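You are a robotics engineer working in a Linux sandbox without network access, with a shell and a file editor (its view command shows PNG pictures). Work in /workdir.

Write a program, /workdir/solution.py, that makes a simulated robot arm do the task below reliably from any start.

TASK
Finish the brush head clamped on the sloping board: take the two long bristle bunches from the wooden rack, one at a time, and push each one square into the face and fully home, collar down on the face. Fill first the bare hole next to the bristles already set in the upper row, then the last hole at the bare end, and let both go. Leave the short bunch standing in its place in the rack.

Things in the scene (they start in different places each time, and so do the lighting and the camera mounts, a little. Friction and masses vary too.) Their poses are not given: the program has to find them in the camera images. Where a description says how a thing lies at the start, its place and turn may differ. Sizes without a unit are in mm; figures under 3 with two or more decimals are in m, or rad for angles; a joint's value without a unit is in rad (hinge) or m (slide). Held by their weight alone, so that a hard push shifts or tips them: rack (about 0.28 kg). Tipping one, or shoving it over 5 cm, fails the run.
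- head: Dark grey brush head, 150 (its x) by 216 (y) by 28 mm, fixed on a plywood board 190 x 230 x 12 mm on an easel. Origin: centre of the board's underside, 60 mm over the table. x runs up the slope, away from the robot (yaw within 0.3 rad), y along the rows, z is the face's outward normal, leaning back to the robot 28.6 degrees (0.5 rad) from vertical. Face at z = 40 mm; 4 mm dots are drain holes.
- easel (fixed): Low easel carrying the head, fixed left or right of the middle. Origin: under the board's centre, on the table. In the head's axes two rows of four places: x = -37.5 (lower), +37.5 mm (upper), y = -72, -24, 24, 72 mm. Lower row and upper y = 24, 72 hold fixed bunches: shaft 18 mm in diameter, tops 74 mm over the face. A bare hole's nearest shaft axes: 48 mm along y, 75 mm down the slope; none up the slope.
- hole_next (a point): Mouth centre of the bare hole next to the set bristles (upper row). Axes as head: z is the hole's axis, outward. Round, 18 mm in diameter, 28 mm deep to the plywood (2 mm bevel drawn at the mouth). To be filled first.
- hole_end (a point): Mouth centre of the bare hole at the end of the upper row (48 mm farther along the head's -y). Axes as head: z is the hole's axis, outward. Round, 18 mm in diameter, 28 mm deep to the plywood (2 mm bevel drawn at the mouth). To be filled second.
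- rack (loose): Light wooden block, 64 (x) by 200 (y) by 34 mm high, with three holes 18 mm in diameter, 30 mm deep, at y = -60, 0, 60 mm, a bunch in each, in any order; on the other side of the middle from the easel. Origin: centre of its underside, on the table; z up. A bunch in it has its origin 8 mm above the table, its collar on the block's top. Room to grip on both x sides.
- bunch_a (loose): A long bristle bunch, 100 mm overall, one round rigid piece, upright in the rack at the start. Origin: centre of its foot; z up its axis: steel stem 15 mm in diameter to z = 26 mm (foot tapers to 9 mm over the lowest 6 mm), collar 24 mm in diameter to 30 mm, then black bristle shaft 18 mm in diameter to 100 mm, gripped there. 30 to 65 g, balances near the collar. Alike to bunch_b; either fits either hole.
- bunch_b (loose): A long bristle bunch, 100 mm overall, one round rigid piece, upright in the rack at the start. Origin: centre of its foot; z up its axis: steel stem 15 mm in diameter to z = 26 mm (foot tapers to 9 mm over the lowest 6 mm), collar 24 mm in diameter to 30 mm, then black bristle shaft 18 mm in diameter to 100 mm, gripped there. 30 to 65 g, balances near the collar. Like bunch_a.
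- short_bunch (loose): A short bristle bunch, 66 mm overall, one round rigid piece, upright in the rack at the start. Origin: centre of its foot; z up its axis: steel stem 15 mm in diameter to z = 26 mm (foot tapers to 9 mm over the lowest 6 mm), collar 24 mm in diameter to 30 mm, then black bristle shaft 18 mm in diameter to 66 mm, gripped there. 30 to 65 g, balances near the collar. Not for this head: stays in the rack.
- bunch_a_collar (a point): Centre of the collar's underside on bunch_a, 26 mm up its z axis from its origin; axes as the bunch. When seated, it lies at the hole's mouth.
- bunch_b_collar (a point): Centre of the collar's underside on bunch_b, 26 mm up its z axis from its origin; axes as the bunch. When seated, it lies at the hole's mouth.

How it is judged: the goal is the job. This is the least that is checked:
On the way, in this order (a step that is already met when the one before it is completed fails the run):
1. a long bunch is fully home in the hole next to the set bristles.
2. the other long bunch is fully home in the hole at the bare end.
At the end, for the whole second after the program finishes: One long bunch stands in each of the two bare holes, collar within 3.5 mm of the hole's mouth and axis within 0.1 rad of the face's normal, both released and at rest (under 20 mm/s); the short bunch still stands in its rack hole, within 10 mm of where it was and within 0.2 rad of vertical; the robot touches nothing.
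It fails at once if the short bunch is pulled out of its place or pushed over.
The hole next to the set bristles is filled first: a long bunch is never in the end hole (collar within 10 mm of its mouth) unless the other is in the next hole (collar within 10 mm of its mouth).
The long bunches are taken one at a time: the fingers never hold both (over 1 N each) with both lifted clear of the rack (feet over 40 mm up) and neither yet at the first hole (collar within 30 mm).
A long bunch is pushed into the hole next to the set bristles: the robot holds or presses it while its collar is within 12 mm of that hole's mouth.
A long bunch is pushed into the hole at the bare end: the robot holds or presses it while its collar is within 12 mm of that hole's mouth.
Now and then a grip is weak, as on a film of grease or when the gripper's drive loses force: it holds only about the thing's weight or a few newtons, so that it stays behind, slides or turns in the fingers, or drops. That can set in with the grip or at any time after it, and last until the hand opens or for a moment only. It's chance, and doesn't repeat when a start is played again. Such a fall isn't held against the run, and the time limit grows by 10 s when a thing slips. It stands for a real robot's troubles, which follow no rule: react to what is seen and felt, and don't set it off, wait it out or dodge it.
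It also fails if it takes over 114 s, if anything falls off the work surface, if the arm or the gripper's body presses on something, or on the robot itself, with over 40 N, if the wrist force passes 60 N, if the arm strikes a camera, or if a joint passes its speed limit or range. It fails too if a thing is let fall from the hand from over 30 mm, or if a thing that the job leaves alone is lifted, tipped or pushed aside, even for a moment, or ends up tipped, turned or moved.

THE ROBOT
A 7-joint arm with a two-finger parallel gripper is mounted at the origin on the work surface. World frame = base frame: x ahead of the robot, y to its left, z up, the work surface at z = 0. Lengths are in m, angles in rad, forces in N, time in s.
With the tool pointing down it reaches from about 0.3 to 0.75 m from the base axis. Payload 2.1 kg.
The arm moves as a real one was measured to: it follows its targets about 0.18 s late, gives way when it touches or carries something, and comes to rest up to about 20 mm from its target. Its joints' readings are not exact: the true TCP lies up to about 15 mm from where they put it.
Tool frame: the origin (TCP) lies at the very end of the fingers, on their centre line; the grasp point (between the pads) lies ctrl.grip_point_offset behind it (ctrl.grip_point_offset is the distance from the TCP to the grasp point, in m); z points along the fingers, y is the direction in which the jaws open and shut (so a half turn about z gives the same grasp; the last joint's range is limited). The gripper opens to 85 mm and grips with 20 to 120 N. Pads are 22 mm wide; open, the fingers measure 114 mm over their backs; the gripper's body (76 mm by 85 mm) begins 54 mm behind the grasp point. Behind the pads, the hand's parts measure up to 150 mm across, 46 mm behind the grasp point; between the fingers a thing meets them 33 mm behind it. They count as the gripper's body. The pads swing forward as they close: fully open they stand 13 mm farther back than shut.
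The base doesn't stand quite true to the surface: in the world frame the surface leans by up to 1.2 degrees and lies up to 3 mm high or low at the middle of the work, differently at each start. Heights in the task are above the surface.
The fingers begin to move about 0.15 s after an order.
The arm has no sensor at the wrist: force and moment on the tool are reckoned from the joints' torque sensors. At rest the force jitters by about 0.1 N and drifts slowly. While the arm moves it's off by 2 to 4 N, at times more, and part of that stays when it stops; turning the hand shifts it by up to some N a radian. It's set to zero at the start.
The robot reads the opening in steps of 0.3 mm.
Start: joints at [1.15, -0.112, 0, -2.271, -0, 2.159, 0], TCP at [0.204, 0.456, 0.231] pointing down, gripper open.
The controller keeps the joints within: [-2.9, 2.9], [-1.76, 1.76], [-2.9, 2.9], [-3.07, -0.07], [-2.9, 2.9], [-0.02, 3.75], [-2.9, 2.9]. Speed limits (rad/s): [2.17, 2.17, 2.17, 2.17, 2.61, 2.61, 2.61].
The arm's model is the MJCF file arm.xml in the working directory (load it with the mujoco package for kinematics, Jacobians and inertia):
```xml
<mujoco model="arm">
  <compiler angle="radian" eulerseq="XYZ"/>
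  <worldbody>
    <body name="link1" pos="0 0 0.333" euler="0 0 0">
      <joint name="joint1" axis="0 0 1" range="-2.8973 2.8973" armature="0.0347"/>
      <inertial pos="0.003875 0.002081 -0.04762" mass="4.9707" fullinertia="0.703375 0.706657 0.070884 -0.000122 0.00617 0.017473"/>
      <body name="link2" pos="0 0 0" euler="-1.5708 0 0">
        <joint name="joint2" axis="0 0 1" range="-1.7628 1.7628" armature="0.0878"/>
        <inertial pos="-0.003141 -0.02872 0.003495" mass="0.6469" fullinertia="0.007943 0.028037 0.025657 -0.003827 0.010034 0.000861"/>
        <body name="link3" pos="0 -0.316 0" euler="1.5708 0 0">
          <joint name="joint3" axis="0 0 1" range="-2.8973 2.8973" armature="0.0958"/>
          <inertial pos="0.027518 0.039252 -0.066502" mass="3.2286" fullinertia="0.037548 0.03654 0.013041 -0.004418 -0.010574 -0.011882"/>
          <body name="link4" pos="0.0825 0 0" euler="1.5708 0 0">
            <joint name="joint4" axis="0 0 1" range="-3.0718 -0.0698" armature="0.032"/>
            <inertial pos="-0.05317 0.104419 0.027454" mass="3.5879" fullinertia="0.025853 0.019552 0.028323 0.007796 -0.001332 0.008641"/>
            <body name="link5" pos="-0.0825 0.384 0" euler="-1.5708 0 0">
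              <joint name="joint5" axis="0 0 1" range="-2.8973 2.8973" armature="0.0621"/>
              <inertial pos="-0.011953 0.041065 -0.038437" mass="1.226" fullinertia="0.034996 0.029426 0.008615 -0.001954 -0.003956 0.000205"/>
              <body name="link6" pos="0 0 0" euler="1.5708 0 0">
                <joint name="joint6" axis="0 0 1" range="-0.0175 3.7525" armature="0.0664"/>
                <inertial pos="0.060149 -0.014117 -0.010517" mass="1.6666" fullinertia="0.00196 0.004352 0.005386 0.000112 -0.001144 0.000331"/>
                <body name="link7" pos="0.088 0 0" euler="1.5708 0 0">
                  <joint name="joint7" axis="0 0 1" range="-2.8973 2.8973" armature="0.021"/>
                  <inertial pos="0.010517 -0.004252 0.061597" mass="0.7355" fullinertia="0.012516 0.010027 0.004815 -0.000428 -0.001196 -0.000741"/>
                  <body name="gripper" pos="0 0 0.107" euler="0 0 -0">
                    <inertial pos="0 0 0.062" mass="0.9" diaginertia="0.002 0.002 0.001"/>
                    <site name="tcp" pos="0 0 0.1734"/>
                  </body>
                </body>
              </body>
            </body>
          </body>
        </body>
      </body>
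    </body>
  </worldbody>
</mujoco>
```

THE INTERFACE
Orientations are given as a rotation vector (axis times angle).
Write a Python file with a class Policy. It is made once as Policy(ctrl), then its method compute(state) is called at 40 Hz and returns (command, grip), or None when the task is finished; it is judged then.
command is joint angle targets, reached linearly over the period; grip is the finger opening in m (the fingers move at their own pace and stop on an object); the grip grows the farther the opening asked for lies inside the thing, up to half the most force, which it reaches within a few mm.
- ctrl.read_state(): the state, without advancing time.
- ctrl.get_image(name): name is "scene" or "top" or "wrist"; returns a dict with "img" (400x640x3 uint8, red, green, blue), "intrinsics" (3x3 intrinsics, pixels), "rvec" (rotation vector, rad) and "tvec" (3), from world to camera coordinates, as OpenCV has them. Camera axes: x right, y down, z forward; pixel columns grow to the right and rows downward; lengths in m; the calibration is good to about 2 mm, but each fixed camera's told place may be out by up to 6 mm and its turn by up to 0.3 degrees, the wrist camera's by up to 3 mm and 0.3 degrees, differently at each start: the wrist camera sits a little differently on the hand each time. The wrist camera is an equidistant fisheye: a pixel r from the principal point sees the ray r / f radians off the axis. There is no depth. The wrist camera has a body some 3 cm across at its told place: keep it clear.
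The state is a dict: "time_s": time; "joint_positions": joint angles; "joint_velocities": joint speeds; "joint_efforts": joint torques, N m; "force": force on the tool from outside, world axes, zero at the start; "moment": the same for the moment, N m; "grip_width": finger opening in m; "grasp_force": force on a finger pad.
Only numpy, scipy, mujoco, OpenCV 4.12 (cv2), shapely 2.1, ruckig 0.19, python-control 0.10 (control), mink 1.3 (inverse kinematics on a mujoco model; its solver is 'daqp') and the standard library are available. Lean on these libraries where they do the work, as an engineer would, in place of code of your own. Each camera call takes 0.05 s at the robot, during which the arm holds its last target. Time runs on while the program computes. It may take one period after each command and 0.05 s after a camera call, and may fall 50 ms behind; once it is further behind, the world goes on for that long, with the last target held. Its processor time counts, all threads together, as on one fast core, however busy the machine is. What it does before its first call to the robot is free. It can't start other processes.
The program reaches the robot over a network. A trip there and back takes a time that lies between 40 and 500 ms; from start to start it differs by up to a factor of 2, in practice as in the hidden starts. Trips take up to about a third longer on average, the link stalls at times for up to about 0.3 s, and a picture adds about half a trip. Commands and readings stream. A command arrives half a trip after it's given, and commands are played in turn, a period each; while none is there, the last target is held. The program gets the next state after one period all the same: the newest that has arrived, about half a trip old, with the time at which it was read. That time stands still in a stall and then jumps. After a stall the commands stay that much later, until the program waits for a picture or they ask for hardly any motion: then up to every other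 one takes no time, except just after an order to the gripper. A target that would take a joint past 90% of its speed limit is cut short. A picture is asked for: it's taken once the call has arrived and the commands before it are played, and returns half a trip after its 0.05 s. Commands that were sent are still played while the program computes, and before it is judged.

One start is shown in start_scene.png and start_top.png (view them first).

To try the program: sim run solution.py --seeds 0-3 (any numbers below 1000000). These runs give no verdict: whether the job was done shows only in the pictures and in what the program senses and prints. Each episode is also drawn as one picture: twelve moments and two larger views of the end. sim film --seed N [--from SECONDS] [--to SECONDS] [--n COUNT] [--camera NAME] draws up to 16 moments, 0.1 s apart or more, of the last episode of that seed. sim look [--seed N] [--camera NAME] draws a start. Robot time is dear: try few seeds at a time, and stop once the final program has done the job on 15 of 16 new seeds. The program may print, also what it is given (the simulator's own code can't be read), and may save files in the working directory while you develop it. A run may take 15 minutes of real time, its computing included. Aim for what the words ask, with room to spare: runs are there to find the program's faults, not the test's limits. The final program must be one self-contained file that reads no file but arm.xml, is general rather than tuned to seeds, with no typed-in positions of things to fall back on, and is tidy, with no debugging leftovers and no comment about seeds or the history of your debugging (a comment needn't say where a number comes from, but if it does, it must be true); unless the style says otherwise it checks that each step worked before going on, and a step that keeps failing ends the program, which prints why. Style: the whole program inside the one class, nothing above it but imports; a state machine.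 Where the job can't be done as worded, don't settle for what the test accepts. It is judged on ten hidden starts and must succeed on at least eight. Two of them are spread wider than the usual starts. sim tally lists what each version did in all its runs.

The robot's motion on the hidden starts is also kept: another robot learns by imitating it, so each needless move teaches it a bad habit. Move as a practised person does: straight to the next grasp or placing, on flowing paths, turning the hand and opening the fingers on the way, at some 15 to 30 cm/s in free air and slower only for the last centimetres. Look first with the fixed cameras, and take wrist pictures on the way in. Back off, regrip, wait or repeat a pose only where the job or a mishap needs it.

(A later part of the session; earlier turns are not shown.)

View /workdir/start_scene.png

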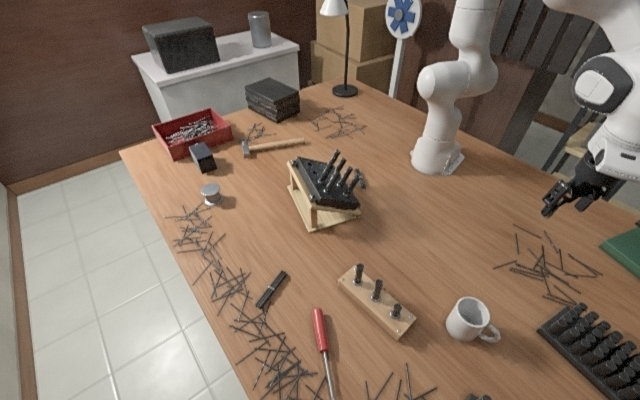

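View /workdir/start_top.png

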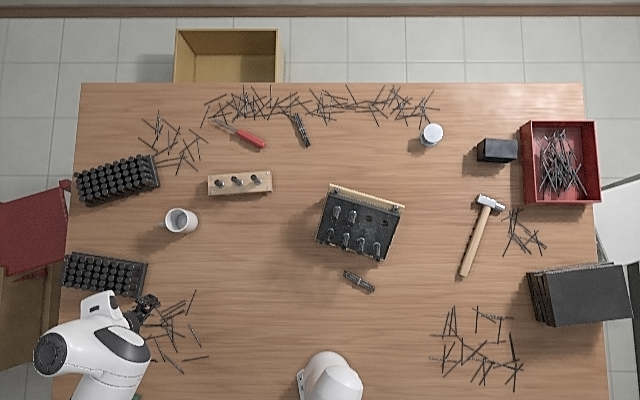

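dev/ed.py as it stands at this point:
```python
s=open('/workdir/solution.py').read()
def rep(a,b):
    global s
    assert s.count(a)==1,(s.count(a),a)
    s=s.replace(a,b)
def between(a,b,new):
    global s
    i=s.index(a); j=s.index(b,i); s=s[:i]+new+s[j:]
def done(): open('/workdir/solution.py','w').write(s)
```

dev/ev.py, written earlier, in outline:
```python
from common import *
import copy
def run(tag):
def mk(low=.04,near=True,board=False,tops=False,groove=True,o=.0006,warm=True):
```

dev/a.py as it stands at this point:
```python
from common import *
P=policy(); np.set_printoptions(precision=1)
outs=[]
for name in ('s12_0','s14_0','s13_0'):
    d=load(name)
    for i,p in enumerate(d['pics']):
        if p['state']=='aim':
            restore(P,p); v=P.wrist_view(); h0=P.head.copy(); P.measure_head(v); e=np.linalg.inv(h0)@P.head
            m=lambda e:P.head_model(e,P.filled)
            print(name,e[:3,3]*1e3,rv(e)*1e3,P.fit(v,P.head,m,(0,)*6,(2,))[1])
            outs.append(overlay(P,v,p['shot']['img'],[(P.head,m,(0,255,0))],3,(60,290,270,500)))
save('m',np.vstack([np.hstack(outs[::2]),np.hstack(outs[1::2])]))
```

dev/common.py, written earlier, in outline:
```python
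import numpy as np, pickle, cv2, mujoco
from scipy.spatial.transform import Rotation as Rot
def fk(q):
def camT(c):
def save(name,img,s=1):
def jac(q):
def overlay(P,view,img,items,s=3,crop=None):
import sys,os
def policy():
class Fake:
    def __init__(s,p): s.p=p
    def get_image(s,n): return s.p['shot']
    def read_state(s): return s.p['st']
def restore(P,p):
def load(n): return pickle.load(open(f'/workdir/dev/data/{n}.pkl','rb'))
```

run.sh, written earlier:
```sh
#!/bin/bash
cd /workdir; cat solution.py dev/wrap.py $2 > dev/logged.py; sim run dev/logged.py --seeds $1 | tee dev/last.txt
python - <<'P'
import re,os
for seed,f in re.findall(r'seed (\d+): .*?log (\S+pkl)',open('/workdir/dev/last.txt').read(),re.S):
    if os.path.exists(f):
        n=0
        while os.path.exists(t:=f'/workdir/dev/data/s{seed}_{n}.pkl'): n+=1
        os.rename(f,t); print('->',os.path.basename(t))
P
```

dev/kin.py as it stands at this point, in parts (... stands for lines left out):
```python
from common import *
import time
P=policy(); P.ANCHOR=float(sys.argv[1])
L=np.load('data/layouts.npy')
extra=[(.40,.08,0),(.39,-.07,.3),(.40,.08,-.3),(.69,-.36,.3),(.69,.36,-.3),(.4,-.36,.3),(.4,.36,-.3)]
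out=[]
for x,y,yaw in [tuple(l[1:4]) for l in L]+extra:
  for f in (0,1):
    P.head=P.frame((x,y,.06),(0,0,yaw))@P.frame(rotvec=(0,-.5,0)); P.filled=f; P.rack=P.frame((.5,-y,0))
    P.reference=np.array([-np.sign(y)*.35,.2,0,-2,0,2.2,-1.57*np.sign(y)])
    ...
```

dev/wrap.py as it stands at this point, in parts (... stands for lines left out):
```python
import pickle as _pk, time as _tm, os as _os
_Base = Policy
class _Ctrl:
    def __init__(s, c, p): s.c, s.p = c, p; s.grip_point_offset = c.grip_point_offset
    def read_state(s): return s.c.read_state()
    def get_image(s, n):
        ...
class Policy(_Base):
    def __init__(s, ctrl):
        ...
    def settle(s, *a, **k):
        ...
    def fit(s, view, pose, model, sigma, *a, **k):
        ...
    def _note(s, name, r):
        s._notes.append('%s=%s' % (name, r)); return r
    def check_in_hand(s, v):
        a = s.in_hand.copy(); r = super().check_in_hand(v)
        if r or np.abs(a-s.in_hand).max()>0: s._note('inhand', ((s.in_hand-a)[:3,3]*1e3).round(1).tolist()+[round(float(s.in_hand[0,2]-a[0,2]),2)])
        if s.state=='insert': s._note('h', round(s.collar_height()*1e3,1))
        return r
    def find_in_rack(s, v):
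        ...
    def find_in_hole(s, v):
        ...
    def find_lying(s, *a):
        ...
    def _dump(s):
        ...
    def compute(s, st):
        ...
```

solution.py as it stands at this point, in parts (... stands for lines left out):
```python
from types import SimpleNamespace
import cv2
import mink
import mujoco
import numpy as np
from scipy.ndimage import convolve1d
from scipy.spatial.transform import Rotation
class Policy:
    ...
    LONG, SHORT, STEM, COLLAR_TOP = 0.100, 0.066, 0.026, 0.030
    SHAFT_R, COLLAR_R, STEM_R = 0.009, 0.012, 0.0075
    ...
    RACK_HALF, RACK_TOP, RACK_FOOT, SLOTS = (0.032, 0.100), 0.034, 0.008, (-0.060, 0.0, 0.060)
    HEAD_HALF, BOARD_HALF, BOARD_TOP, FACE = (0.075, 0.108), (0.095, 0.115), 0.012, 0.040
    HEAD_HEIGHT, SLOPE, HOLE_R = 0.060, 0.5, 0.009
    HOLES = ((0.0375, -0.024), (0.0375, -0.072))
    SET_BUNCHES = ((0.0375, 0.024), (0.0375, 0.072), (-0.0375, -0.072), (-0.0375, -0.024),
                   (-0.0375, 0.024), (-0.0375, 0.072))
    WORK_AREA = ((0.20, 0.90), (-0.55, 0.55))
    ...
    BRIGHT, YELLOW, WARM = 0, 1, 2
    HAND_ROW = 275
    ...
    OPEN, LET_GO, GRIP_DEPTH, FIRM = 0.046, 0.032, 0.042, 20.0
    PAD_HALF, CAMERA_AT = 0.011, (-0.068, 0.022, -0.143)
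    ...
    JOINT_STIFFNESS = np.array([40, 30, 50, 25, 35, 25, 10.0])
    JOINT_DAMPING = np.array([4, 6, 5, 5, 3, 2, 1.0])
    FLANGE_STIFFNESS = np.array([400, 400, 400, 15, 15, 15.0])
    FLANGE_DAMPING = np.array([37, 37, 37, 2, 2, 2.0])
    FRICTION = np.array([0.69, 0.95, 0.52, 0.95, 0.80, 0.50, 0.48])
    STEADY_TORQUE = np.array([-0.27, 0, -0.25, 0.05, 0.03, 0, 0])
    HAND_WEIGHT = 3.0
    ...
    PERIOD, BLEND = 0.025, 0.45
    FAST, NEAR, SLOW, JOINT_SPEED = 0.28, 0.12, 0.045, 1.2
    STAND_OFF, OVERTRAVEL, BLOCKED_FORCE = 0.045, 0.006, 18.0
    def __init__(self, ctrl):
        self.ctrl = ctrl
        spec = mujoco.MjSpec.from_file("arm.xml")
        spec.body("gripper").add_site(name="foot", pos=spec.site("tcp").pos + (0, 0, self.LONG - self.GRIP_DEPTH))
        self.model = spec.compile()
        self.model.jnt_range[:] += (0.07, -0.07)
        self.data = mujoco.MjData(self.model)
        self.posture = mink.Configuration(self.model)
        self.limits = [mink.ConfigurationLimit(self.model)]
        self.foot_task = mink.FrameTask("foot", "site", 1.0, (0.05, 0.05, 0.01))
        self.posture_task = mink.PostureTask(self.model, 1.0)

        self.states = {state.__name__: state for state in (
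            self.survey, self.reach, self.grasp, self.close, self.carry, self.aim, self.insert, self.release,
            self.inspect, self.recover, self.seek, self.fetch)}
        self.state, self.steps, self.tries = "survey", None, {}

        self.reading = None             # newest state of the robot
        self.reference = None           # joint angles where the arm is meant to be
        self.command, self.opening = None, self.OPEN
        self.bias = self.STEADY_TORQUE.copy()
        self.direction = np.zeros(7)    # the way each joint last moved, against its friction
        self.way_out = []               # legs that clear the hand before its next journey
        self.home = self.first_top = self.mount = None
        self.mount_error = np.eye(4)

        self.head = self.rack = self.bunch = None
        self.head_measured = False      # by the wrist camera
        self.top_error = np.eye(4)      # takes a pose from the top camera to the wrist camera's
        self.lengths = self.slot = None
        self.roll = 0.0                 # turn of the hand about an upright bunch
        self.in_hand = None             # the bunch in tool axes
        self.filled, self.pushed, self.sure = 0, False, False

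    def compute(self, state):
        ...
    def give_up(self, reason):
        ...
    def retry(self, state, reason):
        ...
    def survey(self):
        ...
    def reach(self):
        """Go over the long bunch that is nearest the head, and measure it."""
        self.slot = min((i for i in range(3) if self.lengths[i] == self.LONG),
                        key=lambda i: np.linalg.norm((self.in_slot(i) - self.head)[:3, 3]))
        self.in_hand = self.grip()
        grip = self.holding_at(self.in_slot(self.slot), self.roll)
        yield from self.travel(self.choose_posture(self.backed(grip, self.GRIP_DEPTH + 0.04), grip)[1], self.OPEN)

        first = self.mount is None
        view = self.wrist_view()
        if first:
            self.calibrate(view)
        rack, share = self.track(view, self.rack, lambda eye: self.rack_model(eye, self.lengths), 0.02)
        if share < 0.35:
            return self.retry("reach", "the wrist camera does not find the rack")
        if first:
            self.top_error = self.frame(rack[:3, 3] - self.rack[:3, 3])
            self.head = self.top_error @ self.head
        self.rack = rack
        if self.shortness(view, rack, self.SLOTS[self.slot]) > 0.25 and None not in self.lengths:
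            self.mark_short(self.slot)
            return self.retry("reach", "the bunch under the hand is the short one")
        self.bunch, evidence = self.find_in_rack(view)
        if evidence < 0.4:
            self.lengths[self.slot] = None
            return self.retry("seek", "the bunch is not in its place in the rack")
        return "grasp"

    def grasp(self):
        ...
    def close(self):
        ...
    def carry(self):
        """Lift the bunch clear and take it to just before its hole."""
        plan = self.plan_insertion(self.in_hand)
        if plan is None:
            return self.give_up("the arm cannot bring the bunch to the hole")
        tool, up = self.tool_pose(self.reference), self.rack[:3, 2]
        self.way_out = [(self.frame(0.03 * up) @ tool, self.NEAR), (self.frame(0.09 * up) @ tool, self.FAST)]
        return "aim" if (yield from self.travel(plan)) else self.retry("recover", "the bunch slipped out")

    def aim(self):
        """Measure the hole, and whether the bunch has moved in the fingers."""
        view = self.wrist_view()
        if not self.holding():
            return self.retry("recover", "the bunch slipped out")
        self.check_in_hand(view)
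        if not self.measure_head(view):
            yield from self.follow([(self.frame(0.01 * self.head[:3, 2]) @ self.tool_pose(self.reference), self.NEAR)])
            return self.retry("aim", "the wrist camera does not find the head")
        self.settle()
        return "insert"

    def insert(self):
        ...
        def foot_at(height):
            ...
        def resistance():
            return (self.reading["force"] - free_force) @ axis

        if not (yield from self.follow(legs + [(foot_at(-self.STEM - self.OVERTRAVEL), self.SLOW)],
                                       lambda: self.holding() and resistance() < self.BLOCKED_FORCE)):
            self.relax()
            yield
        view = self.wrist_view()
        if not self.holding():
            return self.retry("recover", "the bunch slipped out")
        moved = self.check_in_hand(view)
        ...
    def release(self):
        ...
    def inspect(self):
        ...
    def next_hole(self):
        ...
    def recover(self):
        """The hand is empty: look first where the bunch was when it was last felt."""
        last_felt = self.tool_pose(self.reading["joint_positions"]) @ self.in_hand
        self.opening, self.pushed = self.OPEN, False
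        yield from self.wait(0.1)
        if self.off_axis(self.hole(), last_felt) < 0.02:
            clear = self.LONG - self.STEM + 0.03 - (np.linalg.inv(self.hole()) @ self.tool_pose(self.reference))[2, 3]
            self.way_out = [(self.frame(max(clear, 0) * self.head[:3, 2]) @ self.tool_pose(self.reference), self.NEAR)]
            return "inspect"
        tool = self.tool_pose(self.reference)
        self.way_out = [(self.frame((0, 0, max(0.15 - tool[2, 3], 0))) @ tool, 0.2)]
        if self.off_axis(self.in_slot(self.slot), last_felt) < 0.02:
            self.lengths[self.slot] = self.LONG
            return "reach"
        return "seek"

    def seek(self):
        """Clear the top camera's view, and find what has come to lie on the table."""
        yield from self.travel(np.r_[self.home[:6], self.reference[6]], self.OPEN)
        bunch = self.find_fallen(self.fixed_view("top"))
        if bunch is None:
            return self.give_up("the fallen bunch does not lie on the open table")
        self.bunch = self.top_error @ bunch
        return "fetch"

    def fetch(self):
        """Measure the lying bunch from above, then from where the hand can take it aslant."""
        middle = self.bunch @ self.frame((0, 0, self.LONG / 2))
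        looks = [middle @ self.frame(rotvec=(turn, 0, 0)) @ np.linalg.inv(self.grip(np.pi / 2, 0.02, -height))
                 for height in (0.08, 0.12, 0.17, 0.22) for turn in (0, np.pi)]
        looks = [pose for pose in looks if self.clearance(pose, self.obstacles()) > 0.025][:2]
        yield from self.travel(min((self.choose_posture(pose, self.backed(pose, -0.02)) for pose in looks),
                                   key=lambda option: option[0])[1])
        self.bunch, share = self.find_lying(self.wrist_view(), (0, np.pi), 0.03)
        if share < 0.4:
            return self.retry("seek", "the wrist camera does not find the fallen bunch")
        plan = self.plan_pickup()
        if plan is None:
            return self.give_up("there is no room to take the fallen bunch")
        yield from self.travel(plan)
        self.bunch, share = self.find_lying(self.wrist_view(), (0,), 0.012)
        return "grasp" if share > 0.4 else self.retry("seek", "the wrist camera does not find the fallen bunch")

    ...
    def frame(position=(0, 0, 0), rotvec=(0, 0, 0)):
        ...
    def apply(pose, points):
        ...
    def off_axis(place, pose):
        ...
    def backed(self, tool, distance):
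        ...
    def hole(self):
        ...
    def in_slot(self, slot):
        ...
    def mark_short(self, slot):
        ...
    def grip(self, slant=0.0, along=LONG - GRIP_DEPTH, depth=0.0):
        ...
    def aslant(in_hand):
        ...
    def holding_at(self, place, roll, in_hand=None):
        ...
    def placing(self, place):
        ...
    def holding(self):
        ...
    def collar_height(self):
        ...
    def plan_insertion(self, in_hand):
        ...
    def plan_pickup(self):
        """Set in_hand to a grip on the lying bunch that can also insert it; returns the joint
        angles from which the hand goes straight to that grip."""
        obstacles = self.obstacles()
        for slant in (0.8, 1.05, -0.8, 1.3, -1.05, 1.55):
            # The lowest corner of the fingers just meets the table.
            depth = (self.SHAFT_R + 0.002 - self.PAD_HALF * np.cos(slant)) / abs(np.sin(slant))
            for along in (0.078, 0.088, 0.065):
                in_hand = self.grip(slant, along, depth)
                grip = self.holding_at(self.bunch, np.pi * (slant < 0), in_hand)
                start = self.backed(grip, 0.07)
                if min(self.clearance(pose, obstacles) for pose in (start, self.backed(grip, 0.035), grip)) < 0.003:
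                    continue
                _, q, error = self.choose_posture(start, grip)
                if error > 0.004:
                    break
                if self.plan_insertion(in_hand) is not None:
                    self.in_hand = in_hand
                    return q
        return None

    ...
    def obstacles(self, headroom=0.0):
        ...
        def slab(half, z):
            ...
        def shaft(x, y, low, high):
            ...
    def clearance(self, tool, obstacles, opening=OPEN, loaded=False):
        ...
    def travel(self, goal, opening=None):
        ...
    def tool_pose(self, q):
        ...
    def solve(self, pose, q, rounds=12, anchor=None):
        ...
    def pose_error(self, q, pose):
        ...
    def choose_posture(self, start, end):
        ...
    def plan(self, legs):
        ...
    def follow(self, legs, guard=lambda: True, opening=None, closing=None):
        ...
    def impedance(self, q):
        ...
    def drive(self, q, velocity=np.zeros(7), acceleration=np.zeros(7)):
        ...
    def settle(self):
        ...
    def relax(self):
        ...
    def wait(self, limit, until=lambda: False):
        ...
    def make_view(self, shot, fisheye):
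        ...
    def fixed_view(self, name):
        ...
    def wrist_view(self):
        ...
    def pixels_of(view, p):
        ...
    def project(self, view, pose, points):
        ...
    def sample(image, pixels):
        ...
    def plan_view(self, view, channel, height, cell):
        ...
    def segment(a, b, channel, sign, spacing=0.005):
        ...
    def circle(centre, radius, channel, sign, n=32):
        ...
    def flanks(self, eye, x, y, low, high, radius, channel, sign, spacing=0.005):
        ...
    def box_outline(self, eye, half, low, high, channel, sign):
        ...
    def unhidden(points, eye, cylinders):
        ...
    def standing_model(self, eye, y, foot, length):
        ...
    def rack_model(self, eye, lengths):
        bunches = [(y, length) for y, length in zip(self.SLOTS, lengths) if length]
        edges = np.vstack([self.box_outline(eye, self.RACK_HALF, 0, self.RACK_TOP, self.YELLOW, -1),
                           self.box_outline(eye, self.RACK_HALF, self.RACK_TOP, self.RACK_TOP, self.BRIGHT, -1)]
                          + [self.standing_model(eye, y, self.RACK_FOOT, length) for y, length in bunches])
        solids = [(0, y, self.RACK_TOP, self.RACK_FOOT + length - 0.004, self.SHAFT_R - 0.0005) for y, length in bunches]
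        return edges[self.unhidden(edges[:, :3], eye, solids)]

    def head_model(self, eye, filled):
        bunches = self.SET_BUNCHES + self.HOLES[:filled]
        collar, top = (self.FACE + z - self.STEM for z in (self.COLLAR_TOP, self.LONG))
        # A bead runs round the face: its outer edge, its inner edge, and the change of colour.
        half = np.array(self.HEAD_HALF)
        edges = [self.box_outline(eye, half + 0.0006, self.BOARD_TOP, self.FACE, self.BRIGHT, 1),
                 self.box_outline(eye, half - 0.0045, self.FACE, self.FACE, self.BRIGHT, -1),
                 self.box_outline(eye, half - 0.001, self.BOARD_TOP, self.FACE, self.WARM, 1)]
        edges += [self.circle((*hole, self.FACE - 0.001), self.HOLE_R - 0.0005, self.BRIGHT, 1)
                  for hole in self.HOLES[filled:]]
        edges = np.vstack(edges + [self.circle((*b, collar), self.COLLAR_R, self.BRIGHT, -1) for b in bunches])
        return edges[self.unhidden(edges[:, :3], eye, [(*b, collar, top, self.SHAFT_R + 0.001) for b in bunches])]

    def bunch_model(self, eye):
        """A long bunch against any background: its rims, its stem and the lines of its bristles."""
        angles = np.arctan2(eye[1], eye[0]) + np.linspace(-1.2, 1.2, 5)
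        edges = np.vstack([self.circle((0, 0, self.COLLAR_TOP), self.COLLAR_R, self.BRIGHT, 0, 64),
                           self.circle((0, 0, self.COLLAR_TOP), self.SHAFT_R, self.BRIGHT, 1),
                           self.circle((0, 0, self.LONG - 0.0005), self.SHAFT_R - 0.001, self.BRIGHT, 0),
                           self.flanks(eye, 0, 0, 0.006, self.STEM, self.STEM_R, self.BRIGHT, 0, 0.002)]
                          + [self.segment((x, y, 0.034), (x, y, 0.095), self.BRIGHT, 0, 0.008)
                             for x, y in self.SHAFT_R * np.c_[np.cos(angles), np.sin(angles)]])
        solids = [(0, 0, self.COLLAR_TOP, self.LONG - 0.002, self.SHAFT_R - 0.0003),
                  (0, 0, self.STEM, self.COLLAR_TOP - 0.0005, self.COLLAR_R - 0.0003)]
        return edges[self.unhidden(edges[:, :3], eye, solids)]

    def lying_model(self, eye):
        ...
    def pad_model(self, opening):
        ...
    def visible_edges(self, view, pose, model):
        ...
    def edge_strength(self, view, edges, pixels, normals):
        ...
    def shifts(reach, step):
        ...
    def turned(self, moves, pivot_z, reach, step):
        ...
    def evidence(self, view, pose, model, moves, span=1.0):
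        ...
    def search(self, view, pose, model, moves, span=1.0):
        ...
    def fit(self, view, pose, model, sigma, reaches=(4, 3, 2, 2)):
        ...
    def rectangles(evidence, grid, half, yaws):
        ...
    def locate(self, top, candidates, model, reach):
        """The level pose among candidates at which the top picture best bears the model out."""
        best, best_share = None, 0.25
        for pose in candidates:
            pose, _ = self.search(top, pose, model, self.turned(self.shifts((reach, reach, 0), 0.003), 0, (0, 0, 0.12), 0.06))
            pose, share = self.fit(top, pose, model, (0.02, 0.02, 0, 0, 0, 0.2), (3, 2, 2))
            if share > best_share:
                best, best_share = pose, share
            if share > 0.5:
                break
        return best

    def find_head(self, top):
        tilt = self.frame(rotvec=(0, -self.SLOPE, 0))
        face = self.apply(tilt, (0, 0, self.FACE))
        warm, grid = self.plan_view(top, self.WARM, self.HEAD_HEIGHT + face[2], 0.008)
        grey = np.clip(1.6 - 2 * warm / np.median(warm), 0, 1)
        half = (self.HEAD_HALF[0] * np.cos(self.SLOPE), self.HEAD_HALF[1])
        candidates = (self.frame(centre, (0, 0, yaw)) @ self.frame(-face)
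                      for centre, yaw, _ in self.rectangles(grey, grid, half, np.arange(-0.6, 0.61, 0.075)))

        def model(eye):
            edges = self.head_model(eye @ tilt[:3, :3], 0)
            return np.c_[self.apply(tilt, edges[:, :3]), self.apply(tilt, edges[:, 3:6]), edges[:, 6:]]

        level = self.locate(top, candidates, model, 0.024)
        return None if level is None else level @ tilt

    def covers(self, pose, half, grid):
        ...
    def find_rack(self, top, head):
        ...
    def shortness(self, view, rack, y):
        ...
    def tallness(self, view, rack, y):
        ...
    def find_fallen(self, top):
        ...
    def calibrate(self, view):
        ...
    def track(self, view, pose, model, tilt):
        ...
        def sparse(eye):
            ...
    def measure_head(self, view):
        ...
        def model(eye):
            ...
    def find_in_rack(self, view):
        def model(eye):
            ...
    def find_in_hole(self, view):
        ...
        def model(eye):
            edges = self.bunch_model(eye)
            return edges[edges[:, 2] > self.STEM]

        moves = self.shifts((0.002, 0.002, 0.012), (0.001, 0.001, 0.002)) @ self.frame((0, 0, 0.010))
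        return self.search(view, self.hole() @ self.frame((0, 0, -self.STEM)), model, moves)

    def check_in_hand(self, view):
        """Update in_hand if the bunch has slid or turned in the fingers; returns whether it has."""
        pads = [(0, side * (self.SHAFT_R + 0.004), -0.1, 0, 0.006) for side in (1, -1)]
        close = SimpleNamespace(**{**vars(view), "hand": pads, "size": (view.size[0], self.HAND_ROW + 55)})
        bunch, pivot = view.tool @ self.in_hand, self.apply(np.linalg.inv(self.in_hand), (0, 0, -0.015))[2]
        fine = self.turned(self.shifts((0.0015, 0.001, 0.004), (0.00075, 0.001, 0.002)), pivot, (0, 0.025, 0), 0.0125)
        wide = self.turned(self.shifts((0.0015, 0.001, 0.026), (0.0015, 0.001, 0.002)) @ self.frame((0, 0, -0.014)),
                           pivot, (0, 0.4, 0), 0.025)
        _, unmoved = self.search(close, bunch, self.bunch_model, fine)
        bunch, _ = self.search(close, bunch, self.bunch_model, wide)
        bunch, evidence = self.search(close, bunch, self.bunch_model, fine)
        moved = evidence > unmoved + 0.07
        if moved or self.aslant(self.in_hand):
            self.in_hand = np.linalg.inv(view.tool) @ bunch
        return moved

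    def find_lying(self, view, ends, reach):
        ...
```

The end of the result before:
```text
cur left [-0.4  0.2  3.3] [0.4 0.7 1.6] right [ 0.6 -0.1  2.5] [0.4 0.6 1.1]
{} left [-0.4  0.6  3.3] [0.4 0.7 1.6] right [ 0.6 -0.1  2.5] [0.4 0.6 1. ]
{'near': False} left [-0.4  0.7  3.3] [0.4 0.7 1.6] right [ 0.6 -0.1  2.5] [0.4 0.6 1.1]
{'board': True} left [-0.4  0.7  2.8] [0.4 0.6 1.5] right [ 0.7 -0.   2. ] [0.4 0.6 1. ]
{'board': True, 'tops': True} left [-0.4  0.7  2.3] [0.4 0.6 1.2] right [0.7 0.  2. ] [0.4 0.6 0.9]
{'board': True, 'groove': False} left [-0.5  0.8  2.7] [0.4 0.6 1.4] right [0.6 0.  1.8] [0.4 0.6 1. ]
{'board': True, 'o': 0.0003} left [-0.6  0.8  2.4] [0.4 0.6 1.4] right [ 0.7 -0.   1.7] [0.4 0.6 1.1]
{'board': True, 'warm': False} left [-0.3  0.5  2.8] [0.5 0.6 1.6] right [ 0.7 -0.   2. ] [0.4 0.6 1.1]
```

```bash
cd /workdir/dev; python - <<'E'
from ed import *
between("    def head_model(","    def bunch_model(",'''    def head_model(self, eye, filled):
        bunches = self.SET_BUNCHES + self.HOLES[:filled]
        collar, top = (self.FACE + z - self.STEM for z in (self.COLLAR_TOP, self.LONG - 0.002))
        half = np.array(self.HEAD_HALF)
        board = self.box_outline(eye, self.BOARD_HALF, self.BOARD_TOP, self.BOARD_TOP, self.BRIGHT, -1)
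        at_face = board[:, :2] + (eye[:2] - board[:, :2]) * (self.FACE - self.BOARD_TOP) / (eye[2] - self.BOARD_TOP)
        edges = [board[(np.abs(at_face) > half + 0.003).any(1)]]
        # A bead runs round the face: its outer edge, the change of colour, and its inner edge.
        edges += [self.box_outline(eye, half + margin, self.FACE, self.FACE, channel, sign)
                  for margin, channel, sign in ((0.0005, self.BRIGHT, 1), (-0.001, self.WARM, 1), (-0.0045, self.BRIGHT, -1))]
        edges += [self.circle((*hole, self.FACE - 0.001), self.HOLE_R - 0.0005, self.BRIGHT, 1) for hole in self.HOLES[filled:]]
        edges += [self.circle((*place, collar), self.COLLAR_R, self.BRIGHT, -1) for place in bunches]
        edges = np.vstack(edges + [self.circle((*place, top), self.SHAFT_R, self.BRIGHT, 0, 24) for place in bunches])
        solids = [(*place, collar, top - 0.001, self.SHAFT_R - 0.0005) for place in bunches]
        return edges[self.unhidden(edges[:, :3], eye, solids)]

''')
done()
E
cat > a.py <<'E'
from ev import *
run('cur')
for m in (.0002,.0004):
    P.RACK_HALF=(.032+m,.1+m); run(m)
E
OMP_NUM_THREADS=1 python a.py
cat > toptest.py <<'E'
from common import *
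import time
P=policy()
d=pickle.load(open('data/start0.pkl','rb')); L={int(l[0]):l for l in np.load('data/layouts.npy')}
f0=P.fit; sh=[]
def f(*a,**k):
    r=f0(*a,**k); sh.append(round(r[1],2)); return r
P.fit=f; S=[]
for s in range(120):
    shot=dict(d['top']); shot['img']=cv2.imread(f'looks/top_{s}.png')[...,::-1].copy(); sh.clear(); t=time.process_time()
    v=P.make_view(shot,False); h=P.find_head(v); n=len(sh); r=P.find_rack(v,h); t=time.process_time()-t
    S.append((max(sh[:n]),max(sh[n:]),t))
    if s not in L or np.abs(h[:2,3]-L[s][1:3]).max()>.005 or np.abs(r[:2,3]-L[s][5:7]).max()>.005 or len(sh)>2: print(s,sh,h[:2,3],r[:2,3],L.get(s,np.zeros(9))[[1,2,5,6]])
print(np.percentile(S,[0,10,50,100],axis=0))
E
OMP_NUM_THREADS=1 python toptest.py
```

```text
cur left [-0.4  0.8  2.4] [0.4 0.6 1.2] right [ 0.7 -0.   2.1] [0.4 0.6 0.9]
0.0002 left [-0.4  0.8  1.3] [0.5 0.8 1.3] right [ 0.7 -0.3  0.9] [0.4 0.6 1. ]
0.0004 left [-0.4  0.8  0.3] [0.4 0.5 1.1] right [ 0.7 -0.5 -0.1] [0.4 0.7 1. ]
3 [0.57, 0.64] [0.4755 0.1768] [ 0.5713 -0.2992] [ 0.474   0.1772  0.5718 -0.3066]
22 [0.3, 0.08, 0.09, 0.08, 0.72] [0.5968 0.3184] [ 0.6121 -0.1399] [ 0.5917  0.3269  0.6126 -0.1399]
30 [0.71, 0.65] [ 0.4683 -0.295 ] [0.5094 0.2126] [ 0.4674 -0.2956  0.5054  0.2059]
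34 [0.5, 0.25, 0.36, 0.19, 0.71] [ 0.4722 -0.2287] [0.4811 0.2428] [ 0.4709 -0.2284  0.4822  0.241 ]
65 [0.41, 0.22, 0.21, 0.24, 0.82] [0.5226 0.2638] [ 0.4635 -0.094 ] [ 0.5185  0.2673  0.4635 -0.0941]
75 [0.56, 0.5, 0.32, 0.32, 0.17] [ 0.5914 -0.2371] [0.6051 0.2488] [ 0.5911 -0.2372  0.6102  0.2478]
81 [0.59, 0.64] [0.5741 0.2241] [ 0.4417 -0.3463] [0. 0. 0. 0.]
83 [0.33, 0.21, 0.17, 0.27, 0.74] [ 0.5737 -0.2601] [0.4792 0.1538] [ 0.5644 -0.2602  0.4799  0.1538]
106 [0.62, 0.68] [0.6762 0.0482] [ 0.6085 -0.3055] [ 0.678   0.0465  0.6095 -0.3133]
115 [0.61, 0.67] [0.5958 0.2552] [ 0.6463 -0.1048] [ 0.5943  0.256   0.6492 -0.1099]
[[0.3    0.5    0.1321]
 [0.53   0.64   0.1388]
 [0.6    0.71   0.1481]
 [0.73   0.9    0.4538]]
```

```bash
cd /workdir/dev; python - <<'E'
from ed import *
rep('''        edges = np.vstack([self.box_outline(eye, self.RACK_HALF, 0, self.RACK_TOP, self.YELLOW, -1),
                           self.box_outline(eye, self.RACK_HALF, self.RACK_TOP, self.RACK_TOP, self.BRIGHT, -1)]
''','''        half = np.add(self.RACK_HALF, 0.0004)  # the pale block looks a little larger than it is
        edges = np.vstack([self.box_outline(eye, half, 0, self.RACK_TOP, self.YELLOW, -1),
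                           self.box_outline(eye, half, self.RACK_TOP, self.RACK_TOP, self.BRIGHT, -1)]
''')
between('        """The level pose among candidates','    def find_head','''        """The first of candidates (level poses) at which the top picture bears the model out,
        unless a later one does so much better."""
        moves = self.turned(self.shifts((reach, reach, 0), 0.003), 0, (0, 0, 0.12), 0.06)
        best, needed = None, 0.2
        for pose in candidates:
            pose, share = self.fit(top, self.search(top, pose, model, moves)[0], model, (0.02, 0.02, 0, 0, 0, 0.2), (3, 2, 2))
            if share > needed:
                best, needed = pose, share + 0.15
            if share > 0.45:
                break
        return best

''')
done()
E
cat > mishap.py <<'E'

_B2 = Policy
class Policy(_B2):
    PLAN = __PLAN__
    def measure_head(s, v):
        r = super().measure_head(v)
        if s.state == 'aim' and s._todo() == 'miss':
            s._done.add(s.filled); s.head = s.head @ s.frame((0, .0075, 0)); s._undo = True
        return r
    def insert(s):
        r = yield from super().insert()
        if getattr(s, '_undo', 0): s.head = s.head @ s.frame((0, -.0075, 0)); s._undo = False
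        return r
    def _todo(s):
        if not hasattr(s, '_done'): s._done = set(); s._hold = (0, 0)
        return None if s.filled in s._done or s.filled > 1 else s.PLAN[s.filled]
    def compute(s, st):
        r = super().compute(st)
        if r is None or s.lengths is None: return r
        m = s._todo()
        if m and s.state in ('carry', 'insert'):
            T = s.tool_pose(s.reference) @ s.in_hand; up = (np.linalg.inv(s.in_slot(s.slot)) @ T)[:3, 3]; hh = (np.linalg.inv(s.hole()) @ T)[:3, 3]
            go = dict(behind=(up[2] > .001, 24, .021), slide=(up[2] > .002, 10, .0186), mouth=(s.state == 'insert' and hh[2] < .001, 30, .024),
                      table=(np.hypot(*up[:2]) > .06, 14, .025), late=(s.state == 'carry' and np.hypot(*hh[:2]) < .27, 14, .025), look=(s.state == 'insert', 20, .03), high=(up[2] > .05, 14, .025)).get(m)
            if go and go[0]: s._hold = go[1:]; s._done.add(s.filled); print('forced', m)
        if s._hold[0] > 0:
            s._hold = (s._hold[0] - 1, s._hold[1]); return r[0], max(r[1], s._hold[1])
        return r
E
cat > mis.sh <<'E'
#!/bin/bash
cd /workdir; sed "s/__PLAN__/('$2','$3')/" dev/mishap.py > dev/mis_now.py; dev/run.sh $1 dev/mis_now.py
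E
chmod +x mis.sh; ./mis.sh 15 behind miss; ./mis.sh 16 slide mouth
```

```text
seed 15: ran (13.62 s, 0.2 s of it while the program computed)
  peaks (forces smoothed over 0.04 s; joint_speed as a share of its limit): {'wrist_N': 2.55, 'joint_speed': 0.43}
  printed:
    log /workdir/dev/data/run_4004348845.pkl
    forced behind
    Trying again: the bunch slipped out.
    Stopped: the fallen bunch does not lie on the open table.
    reach@0.0 grasp@3.6 close@5.4 carry@6.1 recover@7.9 seek@8.0
    rackev=0.77
    WEAK force 0.0
seed 15 drawn, picture: /workdir/pics/film_21_15.png
1 run
-> s15_0.pkl
seed 16: ran (33.37 s, 0.46 s of it while the program computed)
  peaks (forces smoothed over 0.04 s; joint_speed as a share of its limit): {'wrist_N': 14.29, 'joint_speed': 0.47}
  printed:
    log /workdir/dev/data/run_3040879727.pkl
    forced slide
    Trying again: the bunch slipped out.
    forced mouth
    Both long bunches are home.
    reach@0.0 grasp@4.4 close@6.3 carry@7.2 recover@8.7 reach@8.8 grasp@9.9 close@12.0 carry@12.7 insert@15.0 release@17.8 reach@18.8 grasp@21.1 close@23.3 carry@24.0 insert@26.2 release@29.0 inspect@30.1
    rackev=0.69 rackev=0.72 h=0.9 rackev=0.76 h=-3.7 holeev=(0.49, -2)
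    WEAK force 0.0
seed 16 drawn, picture: /workdir/pics/film_22_16.png
1 run
-> s16_0.pkl
```

```bash
cd /workdir/dev; python - <<'E'
from ed import *
rep('''        if self.off_axis(self.in_slot(self.slot), last_felt) < 0.02:
            self.lengths[self.slot] = self.LONG
            return "reach"
        return "seek"
''','''        near_slot = self.off_axis(self.in_slot(self.slot), last_felt) < 0.08
        return self.back_to_slot() if near_slot and not self.slot_empty else "seek"

    def back_to_slot(self):
        self.lengths[self.slot] = self.LONG
        return "reach"
''')
rep('''        if bunch is None:
            return self.give_up("the fallen bunch does not lie on the open table")
''','''        if bunch is None:
            return self.give_up("the fallen bunch is not on the open table") if self.slot_empty else self.back_to_slot()
''')
rep('''        if evidence < 0.4:
            self.lengths[self.slot] = None
''','''        self.slot_empty = evidence < 0.4
        if self.slot_empty:
            self.lengths[self.slot] = None
''')
rep('''        self.check_in_hand(view)
        if not self.measure_head(view):''','''        self.slot_empty = True
        self.check_in_hand(view)
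        if not self.measure_head(view):''')
rep('''        self.bunch = self.top_error @ bunch
''','''        self.bunch, self.slot_empty = self.top_error @ bunch, True
''')
rep('''        self.lengths = self.slot = None
''','''        self.lengths = self.slot = None
        self.slot_empty = False         # known: the bunch being worked on has left the rack
''')
done()
E
./mis.sh 15 table miss; ./mis.sh 17 behind table
```

```text
seed 15: ran (19.24 s, 0.35 s of it while the program computed)
  peaks (forces smoothed over 0.04 s; joint_speed as a share of its limit): {'wrist_N': 1.95, 'joint_speed': 0.46}
  printed:
    log /workdir/dev/data/run_187950667.pkl
    forced table
    Trying again: the bunch slipped out.
    Stopped: there is no room to take the fallen bunch.
    reach@0.0 grasp@3.6 close@5.4 carry@6.1 recover@8.4 seek@8.5 fetch@12.0
    rackev=0.77 lying=0.49
    WEAK force 0.0
seed 15 drawn, picture: /workdir/pics/film_23_15.png
1 run
-> s15_1.pkl
seed 17: ran (57.78 s, 1.27 s of it while the program computed)
  peaks (forces smoothed over 0.04 s; joint_speed as a share of its limit): {'wrist_N': 17.91, 'joint_speed': 0.47}
  printed:
    log /workdir/dev/data/run_532223929.pkl
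    forced behind
    Trying again: the bunch slipped out.
    forced table
    Trying again: the bunch slipped out.
    Trying again: the bunch did not enter the hole.
    Both long bunches are home.
    reach@0.0 grasp@3.2 close@4.9 carry@5.7 recover@7.4 seek@7.5 reach@10.2 grasp@13.0 close@14.8 carry@15.6 insert@18.4 release@21.1 reach@22.0 grasp@25.0 close@26.9 carry@27.6 recover@29.8 seek@29.9 fetch@32.8 grasp@40.1 close@41.8 carry@42.5 insert@46.6 release@53.6 inspect@54.5
    rackev=0.81 rackev=0.88 h=0.4 rackev=0.85 lying=0.67 lying=0.63 inhand=[-0.9, 1.0, -1.6, 0.02] inhand=[-3.3, 0.0, -13.2, 0.05] h=27.7 inhand=[4.6, -1.0, 14.9, -0.09] inhand=[1.5, 2.0, 2.4, -0.01] h=2.7 holeev=(0.53, 2)
    WEAK force 0.0
seed 17 drawn, picture: /workdir/pics/film_24_17.png
1 run
-> s17_0.pkl
```

```bash
cd /workdir/dev; cat > a.py <<'E'
from common import *
P=policy(); np.set_printoptions(precision=1)
outs=[]
d=load('s15_1'); 
for name in ('s15_1','s17_0'):
  d=load(name); go=False
  for i,p in enumerate(d['pics']):
    if p['state']=='fetch' or (go and p['name']=='wrist'):
        go=True
        restore(P,p); v=P.wrist_view(); it=[]
        if p['state']=='fetch':
            b,e=P.find_lying(v,(0,np.pi),.03); it=[(b,P.lying_model,(0,255,0))]
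        elif p['state'] in('aim','insert'):
            P.check_in_hand(v); 
            if p['state']=='aim': P.measure_head(v)
            it=[(v.tool@P.in_hand,P.bunch_model,(255,0,0)),(P.head,lambda e:P.head_model(e,P.filled),(0,255,0))]; v.hand=[]
        outs.append(overlay(P,v,p['shot']['img'],it,2,(20,330,200,500)))
while len(outs)%3: outs.append(outs[0]*0)
save('m',np.vstack([np.hstack(outs[i:i+3]) for i in range(0,len(outs),3)]))
E
python a.py; cd ..; sim film --seed 17 --from 28 --to 57 --n 16
```

View /workdir/dev/m.png

```text
picture: /workdir/pics/part_0_17.png
```

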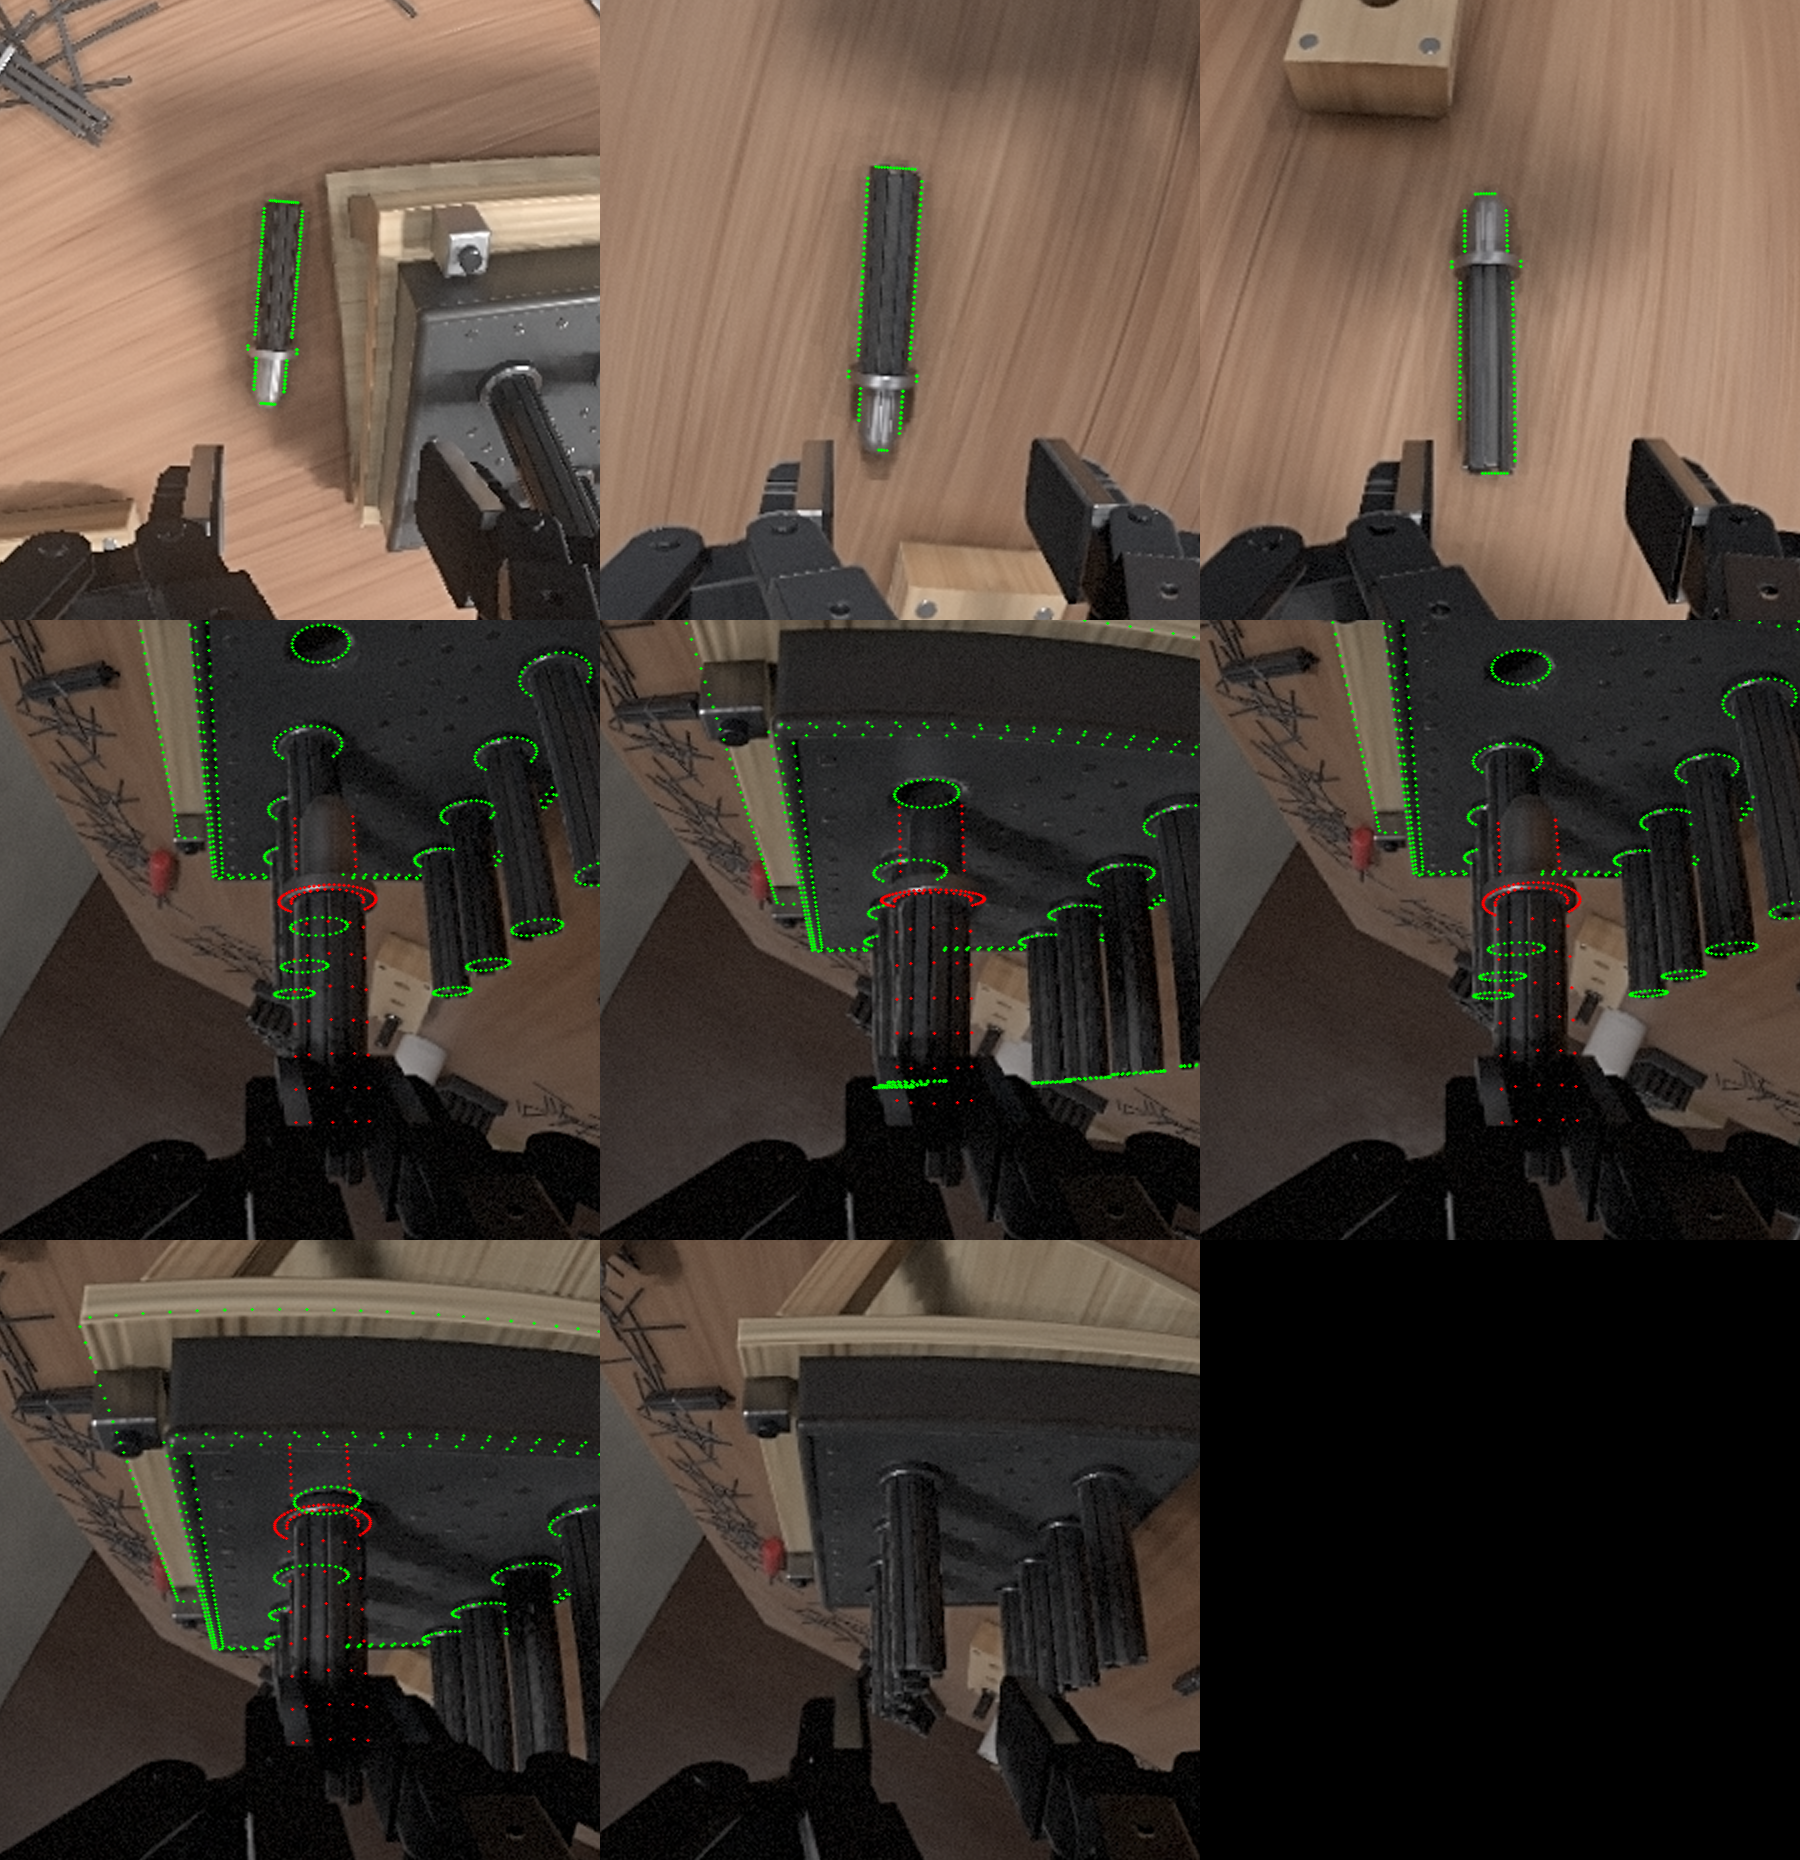

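```bash
cd /workdir/dev; python - <<'E'
from ed import *
rep("for along in (0.078, 0.088, 0.065):","for along in (0.078, 0.09, 0.065):")
rep("if min(self.clearance(pose, obstacles) for pose in (start, self.backed(grip, 0.035), grip)) < 0.003:","if min(self.clearance(self.backed(grip, back), obstacles, self.LET_GO) for back in (0, 0.035, 0.07)) < 0.002:")
rep("        yield from self.travel(plan)\n        self.bunch, share = self.find_lying(self.wrist_view(), (0,), 0.012)\n        return \"grasp\" if share > 0.4 else","        yield from self.travel(plan, self.LET_GO)\n        self.bunch, evidence = self.find_lying(self.wrist_view(), (0,), 0.012)\n        return \"grasp\" if evidence > 0.3 else")
rep("self.bunch, share = self.find_lying(self.wrist_view(), (0, np.pi), 0.03)\n        if share < 0.4:","self.bunch, evidence = self.find_lying(self.wrist_view(), (0, np.pi), 0.03)\n        if evidence < 0.3:")
rep("        self.check_in_hand(view)\n        if not self.measure_head","        self.check_in_hand(view, trusted=not self.aslant(self.in_hand))\n        if not self.measure_head")
rep('''    def check_in_hand(self, view):
        """Update in_hand if the bunch has slid or turned in the fingers; returns whether it has."""''','''    def check_in_hand(self, view, trusted=True):
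        """Whether the bunch has slid or turned in the fingers. Updates in_hand if so, or if the
        old value is not trusted."""''')
rep("if moved or self.aslant(self.in_hand):","if moved or not trusted:")
done()
s=open('wrap.py').read()
s=s.replace("def check_in_hand(s, v):","def check_in_hand(s, v, **k):").replace("super().check_in_hand(v)","super().check_in_hand(v, **k)")
open('wrap.py','w').write(s)
E
cat > a.py <<'E'
from common import *
P=policy(); np.set_printoptions(precision=1)
d=load('s15_1'); p=d['pics'][-1]; restore(P,p); v=P.wrist_view(); P.bunch,e=P.find_lying(v,(0,np.pi),.03); print(P.plan_pickup())
o=P.obstacles()
for slant in (0.8, 1.05, -0.8, 1.3, -1.05, 1.55):
    depth = (P.SHAFT_R + 0.002 - P.PAD_HALF * np.cos(slant)) / abs(np.sin(slant))
    print(slant,[round(P.clearance(P.holding_at(P.bunch,np.pi*(slant<0),P.grip(slant,a,depth)),o,.032)*1e3) for a in (.078,.09,.065)])
E
python a.py; ./mis.sh 18-19 miss table
```

```text
None
0.8 [-7, -8, -10]
1.05 [-10, -10, -10]
-0.8 [-7, -8, -10]
1.3 [-10, -10, -10]
-1.05 [-10, -10, -10]
1.55 [-10, -10, -10]
seed 18: ran (50.83 s, 1.52 s of it while the program computed)
  peaks (forces smoothed over 0.04 s; joint_speed as a share of its limit): {'wrist_N': 31.05, 'joint_speed': 0.47}
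  printed:
    log /workdir/dev/data/run_3340895466.pkl
    Trying again: the bunch did not enter the hole.
    forced table
    Trying again: the bunch slipped out.
    Trying again: the wrist camera does not find the head.
    Trying again: the bunch did not enter the hole.
    Trying again: the wrist camera does not find the head.
    Trying again: the wrist camera does not find the head.
    Stopped: the wrist camera does not find the head.
    reach@0.0 grasp@4.2 close@6.4 carry@7.1 insert@9.2 release@16.1 reach@17.1 grasp@19.4 close@21.3 carry@22.0 recover@24.2 seek@24.3 fetch@26.4 grasp@33.9 close@35.7 carry@36.3 aim@38.6 insert@40.0 aim@44.8
    rackev=0.78 h=27.2 h=1.4 rackev=0.81 lying=0.68 lying=0.65 inhand=[-1.3, -1.0, -11.2, -0.01] inhand=[0.0, 0.0, -0.3, -0.01] inhand=[16.1, -2.0, -17.8, -0.13] h=12.4 inhand=[-15.8, 2.0, 19.3, 0.14] inhand=[-0.1, 0.0, 0.3, 0.01] inhand=[0.0, -0.0, -0.0, -0.0]
    WEAK force 0.0
seed 19: ran (69.23 s, 2.6 s of it while the program computed)
  peaks (forces smoothed over 0.04 s; joint_speed as a share of its limit): {'wrist_N': 24.87, 'joint_speed': 0.47}
  printed:
    log /workdir/dev/data/run_1829217200.pkl
    Trying again: the bunch did not enter the hole.
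    forced table
    Trying again: the bunch slipped out.
    Trying again: the bunch is not in the hole.
    Trying again: the wrist camera does not find the head.
    Trying again: the wrist camera does not find the head.
    Trying again: the wrist camera does not find the head.
    Trying again: the bunch did not enter the hole.
    Stopped: the wrist camera does not find the head.
    reach@0.0 grasp@3.8 close@5.7 carry@6.2 insert@8.6 release@15.1 reach@15.9 grasp@18.6 close@20.4 carry@21.0 recover@23.3 seek@23.4 fetch@25.2 grasp@31.5 close@33.1 carry@35.1 insert@38.7 release@41.2 inspect@42.1 seek@43.1 fetch@45.4 grasp@51.2 close@52.8 carry@53.4 aim@58.0 insert@61.8 aim@66.2
    rackev=0.77 h=26.8 h=1.0 rackev=0.78 lying=0.65 lying=0.44 inhand=[26.4, 0.0, 26.6, -0.35] h=-1.8 holeev=(0.26, 0) lying=0.53 lying=0.64 inhand=[0.3, 1.0, -8.5, -0.0] inhand=[0.1, 0.0, -0.9, -0.0] inhand=[-0.0, 0.0, -0.1, -0.0] inhand=[-0.0, 0.0, -0.0, -0.0] h=26.1 inhand=[1.7, -1.0, 6.2, 0.0]
    WEAK force 0.0
seed 18 drawn, picture: /workdir/pics/film_26_18.png
seed 19 drawn, picture: /workdir/pics/film_26_19.png
2 run
-> s18_0.pkl
-> s19_0.pkl
```

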